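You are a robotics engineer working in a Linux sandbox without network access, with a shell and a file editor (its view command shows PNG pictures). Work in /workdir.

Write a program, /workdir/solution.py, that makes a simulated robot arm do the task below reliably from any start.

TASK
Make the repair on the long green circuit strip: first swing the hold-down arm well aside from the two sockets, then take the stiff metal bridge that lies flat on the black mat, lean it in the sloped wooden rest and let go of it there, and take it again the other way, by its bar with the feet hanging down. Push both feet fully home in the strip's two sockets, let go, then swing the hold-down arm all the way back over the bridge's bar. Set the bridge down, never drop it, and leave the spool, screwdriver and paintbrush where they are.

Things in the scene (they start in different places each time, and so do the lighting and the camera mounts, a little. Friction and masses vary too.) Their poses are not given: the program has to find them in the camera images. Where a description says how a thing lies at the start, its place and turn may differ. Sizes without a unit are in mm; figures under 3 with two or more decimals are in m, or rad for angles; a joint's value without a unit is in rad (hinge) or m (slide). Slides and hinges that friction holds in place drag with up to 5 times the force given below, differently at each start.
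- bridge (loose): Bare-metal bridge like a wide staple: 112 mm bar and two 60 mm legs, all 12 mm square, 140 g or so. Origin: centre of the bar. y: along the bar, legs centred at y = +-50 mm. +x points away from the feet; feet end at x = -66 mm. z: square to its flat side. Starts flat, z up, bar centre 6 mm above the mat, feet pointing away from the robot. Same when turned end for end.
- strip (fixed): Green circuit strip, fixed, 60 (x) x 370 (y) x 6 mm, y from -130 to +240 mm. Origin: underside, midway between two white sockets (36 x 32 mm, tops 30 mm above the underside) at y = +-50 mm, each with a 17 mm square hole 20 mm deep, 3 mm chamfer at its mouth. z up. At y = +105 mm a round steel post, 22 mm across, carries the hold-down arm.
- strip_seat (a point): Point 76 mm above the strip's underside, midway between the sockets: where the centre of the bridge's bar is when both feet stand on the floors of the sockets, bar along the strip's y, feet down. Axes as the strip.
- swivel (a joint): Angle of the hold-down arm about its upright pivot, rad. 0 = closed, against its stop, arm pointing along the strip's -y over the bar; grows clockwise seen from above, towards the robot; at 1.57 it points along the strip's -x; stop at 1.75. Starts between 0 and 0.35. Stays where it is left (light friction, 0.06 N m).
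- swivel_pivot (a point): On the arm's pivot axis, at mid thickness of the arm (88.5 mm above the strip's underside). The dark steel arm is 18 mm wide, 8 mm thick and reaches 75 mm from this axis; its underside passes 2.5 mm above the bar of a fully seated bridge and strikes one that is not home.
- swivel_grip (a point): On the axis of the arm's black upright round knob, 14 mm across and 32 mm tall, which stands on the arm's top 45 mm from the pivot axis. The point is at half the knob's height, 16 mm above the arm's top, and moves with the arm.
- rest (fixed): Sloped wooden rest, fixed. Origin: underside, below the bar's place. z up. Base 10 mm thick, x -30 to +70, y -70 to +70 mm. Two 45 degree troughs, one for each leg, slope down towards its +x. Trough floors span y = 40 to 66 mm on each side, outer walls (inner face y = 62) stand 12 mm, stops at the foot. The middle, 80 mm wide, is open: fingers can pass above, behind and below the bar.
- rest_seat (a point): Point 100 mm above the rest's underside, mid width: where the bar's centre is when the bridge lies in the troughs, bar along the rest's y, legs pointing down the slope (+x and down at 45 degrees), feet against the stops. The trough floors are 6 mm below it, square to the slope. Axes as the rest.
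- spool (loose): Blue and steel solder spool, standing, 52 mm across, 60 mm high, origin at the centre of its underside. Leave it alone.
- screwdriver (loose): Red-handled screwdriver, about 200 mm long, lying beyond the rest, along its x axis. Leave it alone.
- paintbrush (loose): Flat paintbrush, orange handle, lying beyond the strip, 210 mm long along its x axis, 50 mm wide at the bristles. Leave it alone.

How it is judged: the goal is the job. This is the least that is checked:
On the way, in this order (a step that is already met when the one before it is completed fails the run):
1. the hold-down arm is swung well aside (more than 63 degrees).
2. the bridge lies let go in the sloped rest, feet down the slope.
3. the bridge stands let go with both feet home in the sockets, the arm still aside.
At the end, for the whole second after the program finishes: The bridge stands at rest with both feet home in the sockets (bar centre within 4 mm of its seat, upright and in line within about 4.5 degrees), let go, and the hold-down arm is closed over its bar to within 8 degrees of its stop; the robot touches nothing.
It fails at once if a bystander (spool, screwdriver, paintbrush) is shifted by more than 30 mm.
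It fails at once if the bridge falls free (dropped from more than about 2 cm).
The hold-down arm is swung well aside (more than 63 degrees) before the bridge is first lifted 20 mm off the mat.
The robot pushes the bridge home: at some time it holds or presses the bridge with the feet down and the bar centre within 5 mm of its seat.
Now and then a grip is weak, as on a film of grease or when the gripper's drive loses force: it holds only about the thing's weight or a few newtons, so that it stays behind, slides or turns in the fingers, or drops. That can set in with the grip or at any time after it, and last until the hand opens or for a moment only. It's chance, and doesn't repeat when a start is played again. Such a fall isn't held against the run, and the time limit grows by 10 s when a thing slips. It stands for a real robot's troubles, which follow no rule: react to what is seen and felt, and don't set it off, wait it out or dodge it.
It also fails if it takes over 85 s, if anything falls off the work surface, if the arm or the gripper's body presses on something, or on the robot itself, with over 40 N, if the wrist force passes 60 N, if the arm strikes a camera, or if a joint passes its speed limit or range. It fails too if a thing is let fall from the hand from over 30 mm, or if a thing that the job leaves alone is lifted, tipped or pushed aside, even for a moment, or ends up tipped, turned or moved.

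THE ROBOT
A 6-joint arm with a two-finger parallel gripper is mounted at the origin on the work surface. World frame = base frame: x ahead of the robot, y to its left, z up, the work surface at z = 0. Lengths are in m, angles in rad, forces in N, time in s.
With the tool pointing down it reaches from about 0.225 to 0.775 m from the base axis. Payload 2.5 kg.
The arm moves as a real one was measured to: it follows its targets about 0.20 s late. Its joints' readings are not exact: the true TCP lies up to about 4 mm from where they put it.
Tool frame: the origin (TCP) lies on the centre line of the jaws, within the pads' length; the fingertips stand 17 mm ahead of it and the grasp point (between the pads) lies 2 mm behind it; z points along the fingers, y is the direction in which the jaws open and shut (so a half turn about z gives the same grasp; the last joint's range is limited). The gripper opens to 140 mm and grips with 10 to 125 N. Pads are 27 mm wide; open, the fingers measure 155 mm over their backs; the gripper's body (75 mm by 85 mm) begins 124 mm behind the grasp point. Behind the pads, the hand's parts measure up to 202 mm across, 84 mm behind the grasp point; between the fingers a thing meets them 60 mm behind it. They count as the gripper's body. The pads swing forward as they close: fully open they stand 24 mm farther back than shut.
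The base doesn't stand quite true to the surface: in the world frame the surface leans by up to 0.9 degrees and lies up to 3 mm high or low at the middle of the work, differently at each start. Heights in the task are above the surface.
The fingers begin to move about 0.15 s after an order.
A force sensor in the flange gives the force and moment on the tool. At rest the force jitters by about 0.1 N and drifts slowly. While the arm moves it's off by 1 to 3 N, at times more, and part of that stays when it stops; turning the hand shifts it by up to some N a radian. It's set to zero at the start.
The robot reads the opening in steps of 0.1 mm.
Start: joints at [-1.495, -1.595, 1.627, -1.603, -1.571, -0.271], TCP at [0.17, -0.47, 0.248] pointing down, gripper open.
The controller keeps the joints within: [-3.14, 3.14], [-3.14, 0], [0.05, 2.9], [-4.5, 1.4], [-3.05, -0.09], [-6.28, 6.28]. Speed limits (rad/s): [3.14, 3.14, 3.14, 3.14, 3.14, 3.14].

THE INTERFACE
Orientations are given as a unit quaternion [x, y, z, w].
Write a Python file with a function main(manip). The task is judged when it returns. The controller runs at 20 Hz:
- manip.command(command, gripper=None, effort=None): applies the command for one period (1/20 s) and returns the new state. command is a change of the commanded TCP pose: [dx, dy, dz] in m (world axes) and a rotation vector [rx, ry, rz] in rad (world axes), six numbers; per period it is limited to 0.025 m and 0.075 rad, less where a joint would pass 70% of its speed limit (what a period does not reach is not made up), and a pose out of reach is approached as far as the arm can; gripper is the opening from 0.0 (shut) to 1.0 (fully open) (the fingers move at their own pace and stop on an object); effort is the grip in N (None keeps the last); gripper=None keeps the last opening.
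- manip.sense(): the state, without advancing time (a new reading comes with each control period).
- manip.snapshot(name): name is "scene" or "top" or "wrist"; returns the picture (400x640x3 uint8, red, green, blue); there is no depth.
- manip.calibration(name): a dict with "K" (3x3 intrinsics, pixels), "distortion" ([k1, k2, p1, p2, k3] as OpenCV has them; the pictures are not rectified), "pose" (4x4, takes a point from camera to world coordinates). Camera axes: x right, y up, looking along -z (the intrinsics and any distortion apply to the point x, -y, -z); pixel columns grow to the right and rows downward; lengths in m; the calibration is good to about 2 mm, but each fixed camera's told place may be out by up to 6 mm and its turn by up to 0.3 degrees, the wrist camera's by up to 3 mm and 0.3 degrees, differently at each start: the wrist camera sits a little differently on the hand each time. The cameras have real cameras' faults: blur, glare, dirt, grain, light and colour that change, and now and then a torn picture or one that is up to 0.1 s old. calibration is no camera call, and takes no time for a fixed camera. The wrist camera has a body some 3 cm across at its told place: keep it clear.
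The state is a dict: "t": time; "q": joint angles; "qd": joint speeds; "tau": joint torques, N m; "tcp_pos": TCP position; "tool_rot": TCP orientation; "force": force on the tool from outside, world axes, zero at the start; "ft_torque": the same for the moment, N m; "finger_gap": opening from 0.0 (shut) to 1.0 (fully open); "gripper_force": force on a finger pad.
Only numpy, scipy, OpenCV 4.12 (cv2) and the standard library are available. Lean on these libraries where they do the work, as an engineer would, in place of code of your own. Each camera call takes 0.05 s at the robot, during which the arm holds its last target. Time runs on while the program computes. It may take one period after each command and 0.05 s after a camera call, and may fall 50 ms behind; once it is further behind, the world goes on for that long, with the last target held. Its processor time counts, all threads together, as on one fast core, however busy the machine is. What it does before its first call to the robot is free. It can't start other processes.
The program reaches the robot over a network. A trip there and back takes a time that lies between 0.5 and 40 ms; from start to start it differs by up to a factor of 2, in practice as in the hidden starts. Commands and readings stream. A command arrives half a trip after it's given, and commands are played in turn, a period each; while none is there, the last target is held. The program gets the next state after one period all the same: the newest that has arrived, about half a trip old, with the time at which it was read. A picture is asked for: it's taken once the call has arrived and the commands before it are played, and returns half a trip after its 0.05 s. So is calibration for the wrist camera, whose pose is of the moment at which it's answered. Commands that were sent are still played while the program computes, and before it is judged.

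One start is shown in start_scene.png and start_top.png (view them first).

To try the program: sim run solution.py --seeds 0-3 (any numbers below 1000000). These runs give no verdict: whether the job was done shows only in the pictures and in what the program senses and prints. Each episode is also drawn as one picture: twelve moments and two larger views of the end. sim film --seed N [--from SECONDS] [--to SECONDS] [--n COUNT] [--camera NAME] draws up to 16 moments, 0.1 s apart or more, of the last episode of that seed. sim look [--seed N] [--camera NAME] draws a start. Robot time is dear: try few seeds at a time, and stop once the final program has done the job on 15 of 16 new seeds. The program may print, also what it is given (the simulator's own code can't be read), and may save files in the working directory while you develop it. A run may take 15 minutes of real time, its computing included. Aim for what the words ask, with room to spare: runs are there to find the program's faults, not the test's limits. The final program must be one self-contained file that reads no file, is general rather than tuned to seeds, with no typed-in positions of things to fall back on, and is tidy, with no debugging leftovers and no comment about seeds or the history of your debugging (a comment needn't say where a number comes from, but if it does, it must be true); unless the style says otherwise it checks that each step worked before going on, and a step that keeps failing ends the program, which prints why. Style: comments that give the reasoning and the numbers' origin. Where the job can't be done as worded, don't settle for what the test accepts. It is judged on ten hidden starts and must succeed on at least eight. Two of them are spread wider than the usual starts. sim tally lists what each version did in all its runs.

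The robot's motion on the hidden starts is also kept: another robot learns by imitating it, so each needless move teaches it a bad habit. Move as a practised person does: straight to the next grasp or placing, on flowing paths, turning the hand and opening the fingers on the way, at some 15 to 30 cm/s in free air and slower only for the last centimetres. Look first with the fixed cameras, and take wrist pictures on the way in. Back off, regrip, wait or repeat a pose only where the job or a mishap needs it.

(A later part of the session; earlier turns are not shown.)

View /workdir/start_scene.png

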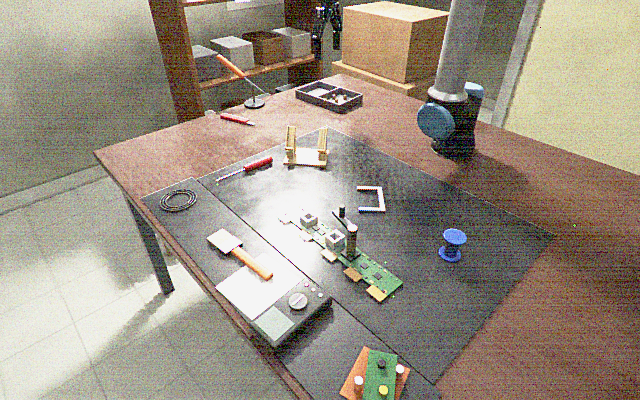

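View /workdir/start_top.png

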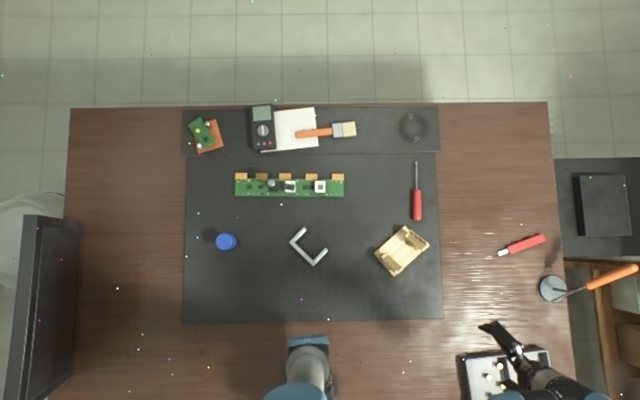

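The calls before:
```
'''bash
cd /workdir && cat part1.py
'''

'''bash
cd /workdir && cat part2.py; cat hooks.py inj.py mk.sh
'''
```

```text
import copy
import itertools
from collections import deque

import cv2
import numpy as np
from scipy.interpolate import BSpline
from scipy.ndimage import gaussian_filter1d
from scipy.spatial.transform import Rotation, Slerp
from scipy.special import softmax
from scipy.stats import norm, qmc

cv2.setNumThreads(1)  # processor time is charged for all threads together

MM = 1e-3
UP = np.array([0.0, 0.0, 1.0])


# ---------------------------------------------------------------- geometry

def frame(position=(0, 0, 0), rotvec=(0, 0, 0)):
    pose = np.eye(4)
    pose[:3, :3] = Rotation.from_rotvec(rotvec).as_matrix()
    pose[:3, 3] = position
    return pose


def apply(pose, points):
    return np.asarray(points) @ pose[:3, :3].T + pose[:3, 3]


def nudged(pose, step):
    """The pose shifted by step[:3] and turned about its own origin by step[3:], in outer axes."""
    out = frame(pose[:3, 3] + step[:3], step[3:6])
    out[:3, :3] = out[:3, :3] @ pose[:3, :3]
    return out


def difference(pose, base):
    """The step for which nudged(base, step) is pose."""
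    turn = Rotation.from_matrix(pose[:3, :3] @ base[:3, :3].T).as_rotvec()
    return np.r_[pose[:3, 3] - base[:3, 3], turn]


def box(x, y, z, within=np.eye(4)):
    """A box from its three ranges in mm, as the matrix that maps the cube [-1, 1]^3 onto it."""
    ranges = np.sort([x, y, z]) * MM
    return within @ frame(ranges.mean(1)) @ np.diag(np.r_[np.ptp(ranges, axis=1) / 2, 1])


def in_cubes(boxes, points):
    """Points in the unit-cube coordinates of each box: (boxes, points, 3)."""
    inverse = np.linalg.inv(boxes)
    return points @ inverse[:, :3, :3].transpose(0, 2, 1) + inverse[:, None, :3, 3]


def inside(boxes, points):
    return (np.abs(in_cubes(boxes, points)) < 1).all(2).any(0)


def clearance(boxes, points):
    """Each point's distance from the nearest box; 0 inside one."""
    half_sizes = np.linalg.norm(boxes[:, :3, :3], axis=1)[:, None]
    beyond = np.maximum(np.abs(in_cubes(boxes, points)) - 1, 0) * half_sizes
    return np.sqrt(np.einsum("bpk,bpk->bp", beyond, beyond).min(0))


def hidden(boxes, points, eye):
    """Which points have a box between them and the eye (slab test)."""
    start = in_cubes(boxes, points)
    ray = in_cubes(boxes, eye[None]) - start + 1e-12
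    a, b = (-1 - start) / ray, (1 - start) / ray
    enter = np.maximum.reduce(np.minimum(a, b).transpose(2, 0, 1).copy())
    leave = np.minimum.reduce(np.maximum(a, b).transpose(2, 0, 1).copy())
    return ((leave > np.maximum(enter, 0)) & (enter < 1)).any(0)


class Shape:
    """A thing made of boxes, with points spaced along its outer edges.

    `fillers` only hide edges: they stand for parts whose own outline is not known well.
    Of a `rounded` thing only the silhouette shows.
    """

    def __init__(self, boxes, spacing, fillers=(), rounded=False):
        self.boxes, self.rounded = np.array(list(boxes) + list(fillers)), rounded
        rows = []
        for b, axis, s, t in itertools.product(boxes, range(3), (-1, 1), (-1, 1)):
            along, side1, side2 = b[:3, axis], s * b[:3, (axis + 1) % 3], t * b[:3, (axis + 2) % 3]
            count = int(np.ceil(2 * np.linalg.norm(along) / spacing))
            units = [v / np.linalg.norm(v) for v in (along, side1, side2)]
            for u in (np.arange(count) * 2 + 1) / count - 1:
                rows.append([b[:3, 3] + side1 + side2 + u * along, *units, -2 * side2, -2 * side1])
        points, tangents, face1, face2, span1, span2 = np.array(rows).transpose(1, 0, 2)
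        # Where another box continues or covers either face there is no edge to see.
        skew = 0.2 * MM * (face1 - face2)
        real = ~inside(self.boxes, points + skew) & ~inside(self.boxes, points - skew)
        self.points, self.tangents = points[real], tangents[real]
        self.faces = np.stack([face1[real], face2[real]])  # normals of the two faces at each point
        self.spans = np.stack([span1[real], span2[real]])  # across those faces, to their far edges


# Sizes are the task's, except where a comment says they were measured in wrist pictures.
BRIDGE = Shape([box((-6, 6), (-56, 56), (-6, 6))]
               + [box((-66, -6), (44 * s, 56 * s), (-6, 6)) for s in (-1, 1)], 3 * MM)

# Each socket is four walls round the chamfer's 23 mm mouth. The tabs along the strip's far edge
# and the post's foot and height were measured in wrist pictures.
STRIP = Shape(
    [box((-30, 30), (-130, 240), (0, 6))]
    + [box((11.5 * s, 18 * s), (y - 16, y + 16), (6, 30)) for y in (-50, 50) for s in (-1, 1)]
    + [box((-11.5, 11.5), (y + 11.5 * s, y + 16 * s), (6, 30)) for y in (-50, 50) for s in (-1, 1)]
    + [box((26, 48), (y - 20, y + 20), (5, 7)) for y in (-110, -20, 70, 150, 220)],
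    7 * MM,
    fillers=[box((-11.6, 11.6), (y - 11.6, y + 11.6), (6, 27)) for y in (-50, 50)]
    + [box((-11, 11), (94, 116), (6, 98)), box((-18, 18), (87, 123), (6, 12))])
# The seated bridge in the strip's frame, the way round that keeps the camera away from the post.
STRIP_SEAT = frame((0, 0, 76 * MM), (0, -np.pi / 2, 0)) @ frame(rotvec=(np.pi, 0, 0))

# The hold-down arm, about its pivot, lying along -y as when closed.
SWIVEL = Shape([box((-9, 9), (-75, -12), (-4, 4))], 4 * MM,
               fillers=[box((-7, 7), (-52, -38), (4, 36)), box((-11, 11), (-13, 11), (-4, 10))])

# The seated bridge in the rest's frame; the troughs are laid out in it. Their upper end, the
# boards' thickness, the stops' height and the pillars were measured in wrist pictures.
REST_SEAT = frame((0, 0, 100 * MM), (0, np.pi / 4, 0)) @ frame(rotvec=(0, 0, np.pi))
REST = Shape(
    [box((-30, 70), (-70, 70), (0, 10))]
    + [box(x, (y[0] * s, y[1] * s), z, REST_SEAT) for s in (-1, 1) for x, y, z in (
        ((-72, 8), (40, 66), (-12, -6)), ((-72, 8), (62, 66), (-6, 6)),
        ((-72, -66), (40, 62), (-6, 4)))],
    6 * MM,
    fillers=[box(x, (43 * s, 63 * s), (10, top)) for s in (-1, 1)
             for x, top in (((-12, 6), 78), ((30, 48), 40))])

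SPOOL = Shape([box((-26, 26), (-26, 26), (0, 60))], 30 * MM)


def fingertip(gap):
    """How far the fingertips stand ahead of the TCP.

    The pads swing on links about 100 mm long that lean 3 degrees inwards when shut: this gives
    the stated 17 mm when shut and 24 mm less at the full 140 mm.
    """
    return 17 * MM - 0.1 * (1 - np.sqrt(1 - (gap / 0.2 - 0.052) ** 2))


def finger_boxes(gap):
    """The two pads, then a hull of the links behind them, in the tool frame.

    The hull follows the stated widths (155 mm over the open pads, 202 mm over the links).
    """
    y, z = gap / 2 / MM, fingertip(gap) / MM
    return np.array(
        [box((-13.5, 13.5), (y * s, (y + 7.5) * s), (z - 65, z)) for s in (-1, 1)]
        + [box((-19, 19), (inner * s, outer * s), (-190, z - back)) for s in (-1, 1)
           for inner, outer, back in ((y, y + 15, 50), (y, y + 33, 65), (y / 2 + 3, y + 45, 100))])


FULL_GAP = 140 * MM
# The open pads as the wrist camera shows them: their rounded edges make them look a little
# smaller than stated. Sizes fitted to 30 pictures.
OPEN_PADS = Shape(
    [box((-13, 13), (70.4 * s, 76.4 * s), (-65, 0), frame(fingertip(FULL_GAP) * UP)) for s in (-1, 1)],
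    2 * MM, fillers=finger_boxes(FULL_GAP)[2:], rounded=True)


# ---------------------------------------------------------------- vision

CAMERA_AXES = np.diag([1.0, -1.0, -1.0, 1.0])  # between the robot's camera axes and OpenCV's
READOUT = 0.02  # s from a picture's top row to its bottom one, measured on moving pictures


class View:
    """A picture with its camera. `velocity` is the camera's twist, `blockers` boxes in the way."""

    def __init__(self, picture, calibration, pose, blockers=(), velocity=np.zeros(6)):
        self.K, self.distortion = calibration["K"], calibration["distortion"]
        self.pose, self.blockers, self.velocity = pose, list(blockers), velocity
        # Haze and dim light flatten the edges; stretching the range lets one threshold serve.
        dark, light = np.percentile(picture[::8, ::8], (2, 98))
        gain = np.float32(np.clip(160 / (light - dark + 1), 1, 2.5))
        self.picture = cv2.GaussianBlur(picture * gain, (0, 0), 0.7)

    def project(self, points):
        """Pixels, and their derivatives by the points' positions."""
        to_camera = np.linalg.inv(self.pose @ CAMERA_AXES)
        pixels, jacobian = cv2.projectPoints(apply(to_camera, points), np.zeros(3), np.zeros(3),
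                                             self.K, self.distortion)
        pixels, jacobian = pixels[:, 0], jacobian[:, 3:6].reshape(-1, 2, 3) @ to_camera[:3, :3]
        # The rows are exposed one after the other, so a moving camera stretches the picture.
        delay = READOUT * (pixels[:, 1:] / len(self.picture) - 0.5)
        motion = self.velocity[:3] + np.cross(self.velocity[3:], points - self.pose[:3, 3])
        return pixels - delay * np.einsum("nij,nj->ni", jacobian, motion), jacobian

    def sample(self, pixels):
        grid = pixels.reshape(len(pixels), -1, 2).astype(np.float32)
        colours = cv2.remap(self.picture, grid, None, cv2.INTER_LINEAR, borderMode=cv2.BORDER_REPLICATE)
        return colours.reshape(pixels.shape[:-1] + (3,))

    def visible(self, shape, pose, blockers=()):
        """Indices of the edge points in sight, and which of their two faces are turned this way."""
        eye = self.pose[:3, 3]
        points = apply(pose, shape.points)
        rays = eye - points
        rays /= np.linalg.norm(rays, axis=1, keepdims=True)
        fronts = (shape.faces @ pose[:3, :3].T * rays).sum(2) > 0.05
        facing = fronts[0] ^ fronts[1] if shape.rounded else fronts[0] | fronts[1]
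        facing &= np.abs((shape.tangents @ pose[:3, :3].T * rays).sum(1)) < 0.95  # not seen end-on
        local = apply(np.linalg.inv(self.pose), points)
        half_picture = (np.array(self.picture.shape[1::-1]) / 2 - 6) / self.K[0, 0]
        in_picture = (np.abs(local[:, :2]) < -local[:, 2:] * half_picture).all(1)
        index = np.flatnonzero(facing & in_picture)
        boxes = np.array([*(pose @ shape.boxes), *self.blockers, *blockers])
        outset = 0.2 * MM * shape.faces[:, index].sum(0) @ pose[:3, :3].T
        index = index[~hidden(boxes, points[index] + outset, eye)]
        return index, fronts[:, index]

    def edges(self, shape, pose, index, moved=0.0):
        """Pixels of edge points, the edges' normals there, and px across the edge per pose step."""
        points = apply(pose, shape.points[index] + moved)
        pixels, jacobian = self.project(points)
        along = np.einsum("nij,nj->ni", jacobian, shape.tangents[index] @ pose[:3, :3].T)
        normals = along[:, ::-1] * (1, -1) / (np.linalg.norm(along, axis=1, keepdims=True) + 1e-9)
        shift = np.einsum("ni,nij->nj", normals, jacobian)
        return pixels, normals, np.hstack([shift, np.cross(points - pose[:3, 3], shift)])

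    def face_widths(self, shape, pose, index, fronts):
        """Signed px from each edge point across its faces, and which points end a narrow side face."""
        shift = self.edges(shape, pose, index)[2][:, :3]
        widths = (shape.spans[:, index] @ pose[:3, :3].T * shift).sum(2) * fronts
        return widths, ~fronts.all(0) & (np.abs(widths).max(0) < 7)

    def profiles(self, pixels, normals, reach):
        """Colour change across each edge at offsets -reach..reach px, in steps of half a pixel.

        Returns the offsets, the change's strength and its sign in brightness. Averaging over
        5 px along the edge holds down grain and dirt.
        """
        across = np.arange(-2 * reach - 1, 2 * reach + 2) / 2
        tangents = normals[:, ::-1] * (1, -1)
        lines = pixels[:, None] + across[:, None] * normals[:, None]
        colours = sum(self.sample(lines + k * tangents[:, None]) for k in (-1.7, 0, 1.7)) / 3
        change = colours[:, 2:] - colours[:, :-2]
        return across[1:-1], np.sqrt((change ** 2).mean(2)), np.sign(change.sum(2))


def edge_merit(strength):
    """0..1: saturates, so that a few glaring edges cannot outvote a whole outline."""
    return strength / (strength + 8.0)


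NORMAL_DRAWS = norm.ppf(qmc.Sobol(6, seed=1).random(1024))  # evenly spread trial steps


def search_edges(view, shape, pose, covariance, blockers=()):
    """Cross-entropy search for the pose that lays most edge points on edges of the picture.

    It starts on smeared edges and sharpens them as it narrows, so that it is not caught by
    one of the many edges that run parallel to the right one.
    """
    index, fronts = view.visible(shape, pose, blockers)
    if len(index) < 15:
        return pose
    some = np.linspace(0, len(index) - 1, min(len(index), 110)).astype(int)
    index, fronts = index[some], fronts[:, some]
    # A narrow side face's two edges are moved as one, or it would pay to lay both on one line.
    narrow = view.face_widths(shape, pose, index, fronts)[1]
    tied = (shape.spans[:, index] * (fronts & narrow)[..., None]).sum(0)
    prior, prior_weight, cloud = pose, np.linalg.inv(covariance), 1.5 * covariance
    for smear in (2.0, 1.4, 1.0, 0.7, 0.5):
        pixels, normals, _ = view.edges(shape, pose, index)
        steps = NORMAL_DRAWS @ np.linalg.cholesky(cloud).T
        offsets = steps @ view.edges(shape, pose, index, tied)[2].T
        reach = min(int(np.abs(offsets).max()) + 2, 40)
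        merit = edge_merit(view.profiles(pixels, normals, reach)[1])
        merit = gaussian_filter1d(merit, 2 * smear, axis=1)
        columns = np.clip(2 * (offsets + reach) + 0.5, 0, 4 * reach).astype(int)
        strayed = steps + difference(pose, prior)
        score = (merit[np.arange(len(index)), columns].mean(1)
                 - 0.002 * (strayed @ prior_weight * strayed).sum(1))
        elite = steps[np.argsort(-score)[:24]]
        pose = nudged(pose, elite[:6].mean(0))
        cloud = 1.5 * np.cov(elite.T) + 0.1 * cloud
    return pose


def fit_edges(view, shape, prior, covariance, blockers=()):
    """Gauss-Newton fit of a shape's edges to a picture, under a Gaussian prior on its pose.

    Returns the pose, its covariance and its support: the mean merit of the edges it lies on.
    A seventh unknown takes up the bloom that shifts every edge towards its dark side.
    """
    pose, bloom = search_edges(view, shape, prior, covariance, blockers), 0.0
    index, fronts = view.visible(shape, pose, blockers)
    if len(index) < 15:
        return prior, covariance, 0.0
    # An edge in the picture belongs to the nearer side of a face, not to both.
    widths, _ = view.face_widths(shape, pose, index, fronts)
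    low = np.where(widths < 0, widths / 2, -np.inf).max(0)[:, None]
    high = np.where(widths > 0, widths / 2, np.inf).min(0)[:, None]
    prior_weight = np.zeros((7, 7))
    prior_weight[:6, :6], prior_weight[6, 6] = np.linalg.inv(covariance), 1 / 0.3 ** 2
    rows = np.arange(len(index))
    for width in (2, 1.4, 1, 1):
        pixels, normals, jacobian = view.edges(shape, pose, index)
        offsets, strength, sign = view.profiles(pixels, normals, int(2 * width) + 1)
        left, middle, right = strength[:, :-2], strength[:, 1:-1], strength[:, 2:]
        peaks = edge_merit(middle) * (middle >= left) * (middle > right)
        own = peaks * (offsets[1:-1] >= low) * (offsets[1:-1] <= high)
        k = (own * np.exp(-0.5 * (offsets[1:-1] / (1.5 * width)) ** 2)).argmax(1)
        left, middle, right = left[rows, k], middle[rows, k], right[rows, k]
        vertex = np.clip(0.5 * (left - right) / (left - 2 * middle + right - 1e-6), -0.5, 0.5)
        error = offsets[k + 1] + vertex / 2
        jacobian = np.c_[jacobian, sign[rows, k + 1]]
        error -= bloom * jacobian[:, 6]
        pull = prior_weight @ np.r_[difference(pose, prior), bloom]
        step = np.zeros(7)
        for _ in range(4):  # reweighting: edges that disagree with the rest lose their say
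            residual = error - jacobian @ step
            weight = own[rows, k] ** 2 / (1 + (residual / (0.6 * width)) ** 2) ** 2 / 0.6 ** 2
            normal = jacobian.T * weight @ jacobian + prior_weight
            step = np.linalg.solve(normal, jacobian.T @ (weight * error) - pull)
        pose, bloom = nudged(pose, step), bloom + step[6]
    support = (peaks * (np.abs(offsets[1:-1] - (jacobian @ step)[:, None]) < 1.25)).max(1).mean()
    return pose, np.linalg.inv(normal)[:6, :6], support


def spread_along(pose, shifts, turns):
    """Pose covariance from standard deviations along and about a pose's axes, in mm and degrees."""
    axes = np.kron(np.eye(2), pose[:3, :3])
    return axes * np.r_[np.multiply(shifts, MM), np.radians(turns)] ** 2 @ axes.T


def spread(xy, z, tilt, yaw):
    return spread_along(np.eye(4), (xy, xy, z), (tilt, tilt, yaw))


def outline_matches(view, shape, colour, height, cell, yaws, count):
    """Level poses where the shape's outline from above best matches the picture, best first.

    The picture is laid flat on the plane the thing's top lies in, over the arm's whole reach,
    and correlated with the outline at each of the `yaws` (degrees); `colour` weighs R, G and B
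    so that the thing stands out.
    """
    xs, ys = np.arange(0.15, 0.86, cell), np.arange(-0.6, 0.6, cell)
    coarse = np.stack(np.meshgrid(xs[::4], ys[::4], height, indexing="ij"), -1)[:, :, 0]
    pixels = view.project(coarse.reshape(-1, 3))[0].reshape(len(coarse), -1, 2)
    rows, columns = np.mgrid[:len(xs), :len(ys)].astype(np.float32) / 4
    pixels = cv2.remap(pixels, columns, rows, cv2.INTER_LINEAR, borderMode=cv2.BORDER_REPLICATE)
    flat = view.sample(pixels) @ np.float32(colour)
    flat -= flat.mean()

    middle = (shape.points.min(0) + shape.points.max(0)) / 2 * (1, 1, 0)
    half = int(np.linalg.norm((shape.points - middle)[:, :2], axis=1).max() / cell) + 5
    ticks = np.arange(-half, half + 1) * cell
    grid = np.stack(np.meshgrid(ticks, ticks, 2 * MM, indexing="ij"), -1).reshape(-1, 3) + middle
    body = inside(shape.boxes, grid).reshape(len(ticks), -1).astype(np.float32)
    region = cv2.dilate(body, np.ones((7, 7)))
    # What sits on the strip's 6 mm board hides its green.
    body[inside(shape.boxes[1:], grid + 4.5 * MM * UP).reshape(body.shape)] = 0
    scores = []
    for yaw in yaws:
        turn = cv2.getRotationMatrix2D((half, half), float(yaw), 1)
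        weights, outline = (cv2.warpAffine(a, turn, body.shape) for a in (region, body))
        weights /= weights.sum()
        outline -= (outline * weights).sum()
        kernel = weights * outline / np.sqrt((weights * outline ** 2).sum())
        variance = cv2.filter2D(flat ** 2, -1, weights) - cv2.filter2D(flat, -1, weights) ** 2
        # The added variance keeps faint blotches on the mat from matching.
        scores.append(cv2.filter2D(flat, -1, kernel) / np.sqrt(np.abs(variance) + 6.0 ** 2))
    scores = np.array(scores)
    best = scores.max(0)
    matches = []
    for _ in range(count):
        _, score, _, (j, i) = cv2.minMaxLoc(best)
        yaw = np.radians(yaws[scores[:, i, j].argmax()])
        matches.append((score, frame((xs[i], ys[j], 0), yaw * UP) @ frame(-middle)))
        cv2.circle(best, (j, i), int(0.03 / cell), -1, cv2.FILLED)
    return matches
```

```text


SEEN = 0.33  # support: in test pictures true fits reached 0.4 to 0.8, false ones mostly under 0.3
SURE = 0.45  # asked of the best of many guesses
# Told camera place (6 mm) and turn (0.3 degrees at 1.2 m), joint readings (4 mm), table height
# (3 mm) and lean (0.9 degrees), all taken together as standard deviations.
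FIXED_CAMERA_ERROR = spread(6, 4, 0.6, 1.5)


class Estimate:
    """What is known of a thing's pose, in the coordinates in which the robot reads its own."""

    def __init__(self, shape, pose, covariance):
        self.shape, self.pose, self.covariance = shape, pose, covariance

    def boxes(self):
        return list(self.pose @ self.shape.boxes)

    def update(self, view, blockers=()):
        """Kalman update from a wrist picture; returns whether the thing was seen in it.

        Now and then a picture is up to 0.1 s old, which displaces the thing along the camera's
        motion. So the update is made for a fresh and for a stale picture, and the two are
        merged by how well each agrees with what was known.
        """
        lever = self.pose[:3, 3] - view.pose[:3, 3]
        motion = np.r_[view.velocity[:3] + np.cross(view.velocity[3:], lever), view.velocity[3:]]
        known = self.covariance + spread(0.3, 0.5, 0.2, 0.1)  # plus what varies from view to view
        loose = known + 0.03 ** 2 * np.outer(motion, motion)
        pose, fitted, support = fit_edges(view, self.shape, self.pose, loose, blockers)
        if support < SEEN:
            return False
        information = np.linalg.inv(fitted) - np.linalg.inv(loose)  # of the picture alone
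        evidence = np.linalg.solve(fitted, difference(pose, self.pose))
        steps, covariances, odds = [], [], []
        for chance, age, age_spread in ((0.85, 0.0, 0.008), (0.15, 0.06, 0.03)):
            expected, prior = age * motion, known + age_spread ** 2 * np.outer(motion, motion)
            weight = np.linalg.inv(prior)
            posterior = np.linalg.inv(information + weight)
            pull = evidence + weight @ expected
            gain = self.covariance @ weight
            steps.append(gain @ (posterior @ pull - expected))
            covariances.append(self.covariance - gain @ (prior - posterior) @ gain.T)
            odds.append(np.log(chance) + (pull @ posterior @ pull - expected @ weight @ expected
                                          + np.linalg.slogdet(posterior @ weight)[1]) / 2)
        shares, doubt = softmax(odds), steps[0] - steps[1]
        self.pose = nudged(self.pose, shares @ steps)
        self.covariance = np.tensordot(shares, covariances, 1) + shares.prod() * np.outer(doubt, doubt)
        return True


def best_fit(view, shape, guesses, covariance, blockers=()):
    """(pose, support) of the guess that fits the view best."""
    fits = [fit_edges(view, shape, guess, covariance, blockers) for guess in guesses]
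    return max(((pose, support) for pose, _, support in fits), key=lambda fit: fit[1])


def find(views, shape, colour, height, cell, yaws, variants=(np.eye(4),)):
    """A level thing's estimate from the fixed cameras, or None.

    Outline matches from one view after the other, each in all its `variants`, are fitted to the
    edges in every view. Match and support add up to about 1.4 for the real thing.
    """
    best, best_total = None, 0.85
    for number, view in enumerate(views):
        for score, match in outline_matches(view, shape, colour, height, cell, yaws, 2):
            for variant in variants if score > 0.35 else ():
                fits = [fit_edges(v, shape, match @ variant, spread(7, 2, 0.3, 4)) for v in views]
                total = score + np.mean([support for _, _, support in fits])
                if total > best_total:
                    best, best_total = Estimate(shape, fits[number][0], FIXED_CAMERA_ERROR), total
            if best_total > 1.15:
                return best
    return best


# ---------------------------------------------------------------- motion

PERIOD = 0.05
CRUISE = 0.28     # m/s in free air
TURN_RATE = 1.2   # rad/s of the hand; a command is limited to 1.5
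JOINT_RATE = 1.8  # rad/s; beyond 2.2 the controller drops part of a command
TAPER = 4.0       # 1/s: speed per distance from either end of a move
# Contacts are stiff (30 N/mm, measured on the mat) and a stop takes effect 0.15 s late, so
# whatever is meant to touch does so at this speed.
CREEP = 0.009
POINTING_DOWN = Rotation.from_rotvec((np.pi, 0, 0))


def coordinates(pose):
    """x, y, z, yaw, pitch, roll of a hand pose, the last two zero when it points down.

    Yaw is kept within half a turn of -60 degrees, the middle of the job's yaws, so that moves
    never wind up the last joint.
    """
    yaw, pitch, roll = (Rotation.from_matrix(pose[:3, :3]) * POINTING_DOWN).as_euler("ZYX")
    return np.r_[pose[:3, 3], (yaw + 4 * np.pi / 3) % (2 * np.pi) - 4 * np.pi / 3, pitch, roll]


def orientation(coords):
    return Rotation.from_euler("ZYX", coords[..., 3:]) * POINTING_DOWN


def hand_pose(coords):
    return frame(coords[:3], orientation(coords).as_rotvec())


def shifted(coords, offset):
    return coords + np.r_[offset, 0, 0, 0]


def curve(*controls):
    """A quadratic B-spline: it leaves and arrives along its first and last legs."""
    knots = np.r_[0, 0, np.linspace(0, 1, len(controls) - 1), 1, 1]
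    return BSpline(knots, np.array(controls), 2)(np.linspace(0, 1, 150))


def distances(points):
    return np.r_[0, np.cumsum(np.linalg.norm(np.diff(points[:, :3], axis=0), axis=1))]


def joint_angles(points):
    """Joint angles along a path, up to constant offsets.

    The lengths are a UR5e's with a 227 mm tool, which reproduce the stated start pose.
    """
    x, y, z = orientation(points).as_matrix().transpose(2, 0, 1)
    wrist = points[:, :3] - 0.3264 * z
    base = np.arctan2(wrist[:, 1], wrist[:, 0]) - np.arcsin(np.minimum(0.1333 / np.hypot(*wrist.T[:2]), 1))
    ahead = np.c_[np.cos(base), np.sin(base), 0 * base]
    side = np.cross(UP, ahead)
    link = np.cross(z, side)
    link /= np.linalg.norm(link, axis=1, keepdims=True)
    forearm_end = wrist - 0.0997 * link - 0.1625 * UP
    reach, height = (forearm_end * ahead).sum(1), forearm_end[:, 2]
    upper, fore = 0.425, 0.3922
    elbow = np.arccos(np.clip((reach ** 2 + height ** 2 - upper ** 2 - fore ** 2) / (2 * upper * fore), -1, 1))
    shoulder = -np.arctan2(height, reach) - np.arctan2(fore * np.sin(elbow), upper + fore * np.cos(elbow))
    bend = -np.arctan2(link[:, 2], (link * ahead).sum(1)) - shoulder - elbow
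    twist = np.unwrap(np.arctan2((x * link).sum(1), (y * link).sum(1)))
    return np.c_[base, shoulder, elbow, bend, np.arccos((z * side).sum(1)), twist]


def timed(points, first=0.06, last=0.03, slow=0.0):
    """One point per period along a path that starts and ends at the given speeds.

    Over its last `slow` metres it keeps to 4.5 cm/s.
    """
    gone = distances(points)
    left = gone[-1] - gone
    limits = [first + 2 * TAPER * gone, last + TAPER * left, 0.045 + TAPER * np.maximum(left - slow, 0)]
    speed = np.minimum(np.min(limits, axis=0), CRUISE)
    spans = [np.diff(gone) / speed[1:],
             np.linalg.norm(np.diff(points[:, 3:], axis=0), axis=1) / TURN_RATE,
             np.abs(np.diff(joint_angles(points), axis=0)).max(1) / JOINT_RATE]
    times = np.r_[0, np.cumsum(np.max(spans, axis=0) + 1e-9)]
    ticks = np.linspace(0, times[-1], int(times[-1] / PERIOD) + 2)[1:]
    return np.stack([np.interp(ticks, times, column) for column in points.T], 1)


class Failure(Exception):
    """The job cannot go on."""


class Mishap(Exception):
    """A step went wrong in a way that a fresh look and another try can mend."""


class Arm:
    """Streams a path to the robot, smoothed, and lets it be corrected or cut short on the way."""

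    SMOOTHING = np.hanning(8)[1:-1] / np.hanning(8).sum()  # ramps speeds over 0.3 s

    def __init__(self, manip):
        self.manip = manip
        self.states = deque([manip.sense()], maxlen=12)
        self.opening, self.effort = FULL_GAP, 20.0
        self.watch = None  # called after every period; may raise Mishap
        self.sent = coordinates(self.pose())
        self.path = np.empty((0, 6))
        self.recent = deque([self.sent] * len(self.SMOOTHING), maxlen=len(self.SMOOTHING))

    @property
    def state(self):
        return self.states[-1]

    @property
    def gap(self):
        return self.state["finger_gap"] * FULL_GAP

    @property
    def goal(self):
        return self.path[-1] if len(self.path) else self.recent[-1]

    def pose(self, time=None):
        """The hand's measured pose: the newest, or at a time a little while ago."""
        times, unique = np.unique([s["t"] for s in self.states], return_index=True)
        if time is None or len(times) < 2:
            return frame(self.state["tcp_pos"], Rotation.from_quat(self.state["tool_rot"]).as_rotvec())
        states, time = [self.states[i] for i in unique], np.clip(time, times[0], times[-1])
        position = [np.interp(time, times, [s["tcp_pos"][k] for s in states]) for k in range(3)]
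        turn = Slerp(times, Rotation.from_quat([s["tool_rot"] for s in states]))(time)
        return frame(position, turn.as_rotvec())

    def step(self):
        self.recent.append(self.path[0] if len(self.path) else self.recent[-1])
        self.path = self.path[1:]
        target = self.SMOOTHING @ np.array(self.recent)
        turn = (orientation(target) * orientation(self.sent).inv()).as_rotvec()
        self.states.append(self.manip.command(np.r_[target[:3] - self.sent[:3], turn],
                                              gripper=self.opening / FULL_GAP, effort=self.effort))
        self.sent = target
        if self.watch:
            self.watch()

    def follow(self, points):
        self.path = np.vstack([self.path, points])

    def correct(self, change):
        """Shift what is left of the path, blending the shift in at an easy pace."""
        count = 2 + int(max(np.linalg.norm(change[:3]) / 0.06, np.linalg.norm(change[3:]) / 0.4) / PERIOD)
        self.follow([self.goal] * max(1, count - len(self.path)))
        self.path = self.path + np.minimum(np.arange(1, len(self.path) + 1) / count, 1)[:, None] * change

    def brake(self):
        """Drop the rest of the path and come to a smooth stop."""
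        self.path = self.path[:0]

    def halt(self):
        """Stop where the hand is now, taking back the lead that the target has on it."""
        self.brake()
        self.recent.extend([coordinates(self.pose())] * len(self.recent))

    def remaining(self, goal=None):
        """How far the hand is from its goal; a radian counts as 0.1 m."""
        error = coordinates(self.pose()) - (self.goal if goal is None else goal)
        return np.linalg.norm(error * (1, 1, 1, 0.1, 0.1, 0.1))

    def run(self, until, patience=20):
        """Go on until the condition holds (True) or the path has been over for so many periods."""
        idle = 0
        while not until():
            if idle >= patience:
                return False
            idle += not len(self.path)
            self.step()
        return True

    def near(self, distance, goal=None):
        """Go on until the hand is within a distance of the goal."""
        for _ in range(2):
            if self.run(lambda: self.remaining(goal) < distance):
                return
            if np.linalg.norm(self.state["force"]) > 15:
                break
            # Nothing is in the way, so a limit cut a command short: send the missing bit again.
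            wanted, self.sent = self.goal, coordinates(self.pose())
            self.halt()
            self.follow(timed(np.linspace(self.sent, wanted, 10)))
        self.halt()
        raise Mishap("the hand does not get where it was sent")

    def feel(self, direction):
        """Finish the path, but halt (True) on meeting 5 N against the direction, or 15 N from anywhere.

        5 N is clear of the sensor's 1 to 3 N of error in motion. Its offset changes with the
        hand's turn, so the force is counted from here on.
        """
        offset = np.median([s["force"] for s in list(self.states)[-5:]], axis=0)

        def resisted():
            force = self.state["force"] - offset
            return -force @ direction > 5 or np.linalg.norm(force) > 15

        self.run(lambda: resisted() or self.remaining() < 1 * MM, patience=11)
        if resisted():
            self.halt()
        return resisted()

    def holds(self, width):
        """Whether the shut fingers stand on that width; the pads give by up to 2 mm."""
        return -3.5 * MM < self.gap - width < 1 * MM

    def grip(self, effort):
        """Close the fingers and wait until they have stopped."""
        self.opening, self.effort = 0.0, effort
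        for count in range(25):
            self.step()
            stopped = count > 3 and self.states[-2]["finger_gap"] - self.state["finger_gap"] < 0.002
            if stopped or self.state["gripper_force"] > 0.8 * effort:
                break

    def release(self, opening):
        """Open the fingers. They start 0.15 s late and the arm 0.2 s, so the next move may follow."""
        self.watch, self.opening = None, opening
        self.step()
        self.step()



# ---- development hooks
import pickle, time, sys, os, traceback
np.set_printoptions(precision=1, suppress=True, linewidth=200)
LOG={'steps':[], 'fits':[], 'views':[], 'marks':[]}
_fit=fit_edges
def fit_edges(view, shape, prior, cov, blockers=()):
    r=_fit(view,shape,prior,cov,blockers)
    name=[k for k in('BRIDGE','STRIP','REST','SWIVEL') if globals()[k] is shape] or ['HAND']
    LOG['fits'].append(dict(name=name[0],t=M.m.sense()['t'],pic=len(LOG['views'])-1,K=view.K,dist=view.distortion,pose=view.pose,vel=view.velocity,blk=list(view.blockers)+list(blockers),prior=prior,cov=cov,res=r,raw=view.raw,by=sys._getframe(1).f_code.co_name))
    return r
_vi=View.__init__
def vi(self,picture,*a,**k):
    _vi(self,picture,*a,**k); self.raw=picture
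View.__init__=vi
class Wrap:
    def __init__(s,m): s.m=m
    def __getattr__(s,k): return getattr(s.m,k)
    def command(s,c,gripper=None,effort=None):
        st=s.m.command(c,gripper=gripper,effort=effort); LOG['steps'].append((st,np.array(c),gripper,effort)); return st
    def snapshot(s,n):
        im=s.m.snapshot(n); LOG['views'].append((n,im,s.m.sense())); return im
def mark(n):
    f=getattr(Job,n)
    def g(self,*a,**k):
        LOG['marks'].append((n,M.m.sense()['t'])); return f(self,*a,**k)
    setattr(Job,n,g)
for n in 'survey swing_aside pick lay_in_rest regrip insert swing_closed mend_bridge find_swivel'.split():
    if hasattr(Job,n): mark(n)
_main=main
def main(manip):
    global M
    M=Wrap(manip); key='%.4f'%manip.calibration('top')['pose'][1,3]
    try: _main(M)
    except Exception: traceback.print_exc(file=sys.stdout)
    finally:
        name='data/r_%d.pkl'%int(time.time()*10%1e7)
        pickle.dump(LOG,open(name,'wb')); print(name,' '.join('%s@%.1f'%m for m in LOG['marks']))

# ---- fault injection, development only
_step=Arm.step
def step(self):
    m=LOG['marks']
    if PLAN and m and m[-1][0]==PLAN[0][0] and self.watch and self.state['t']-m[-1][1]>PLAN[0][1] and self.remaining()<PLAN[0][2]:
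        print('inject',PLAN.pop(0),'%.1f'%self.state['t']); o=self.opening; self.opening=.03
        for _ in range(4): w,self.watch=self.watch,None; _step(self); self.watch=w
        self.opening=o
    _step(self)
Arm.step=step
cat part1.py part2.py part3.py > solution.py; cat solution.py hooks.py > dev.py
```

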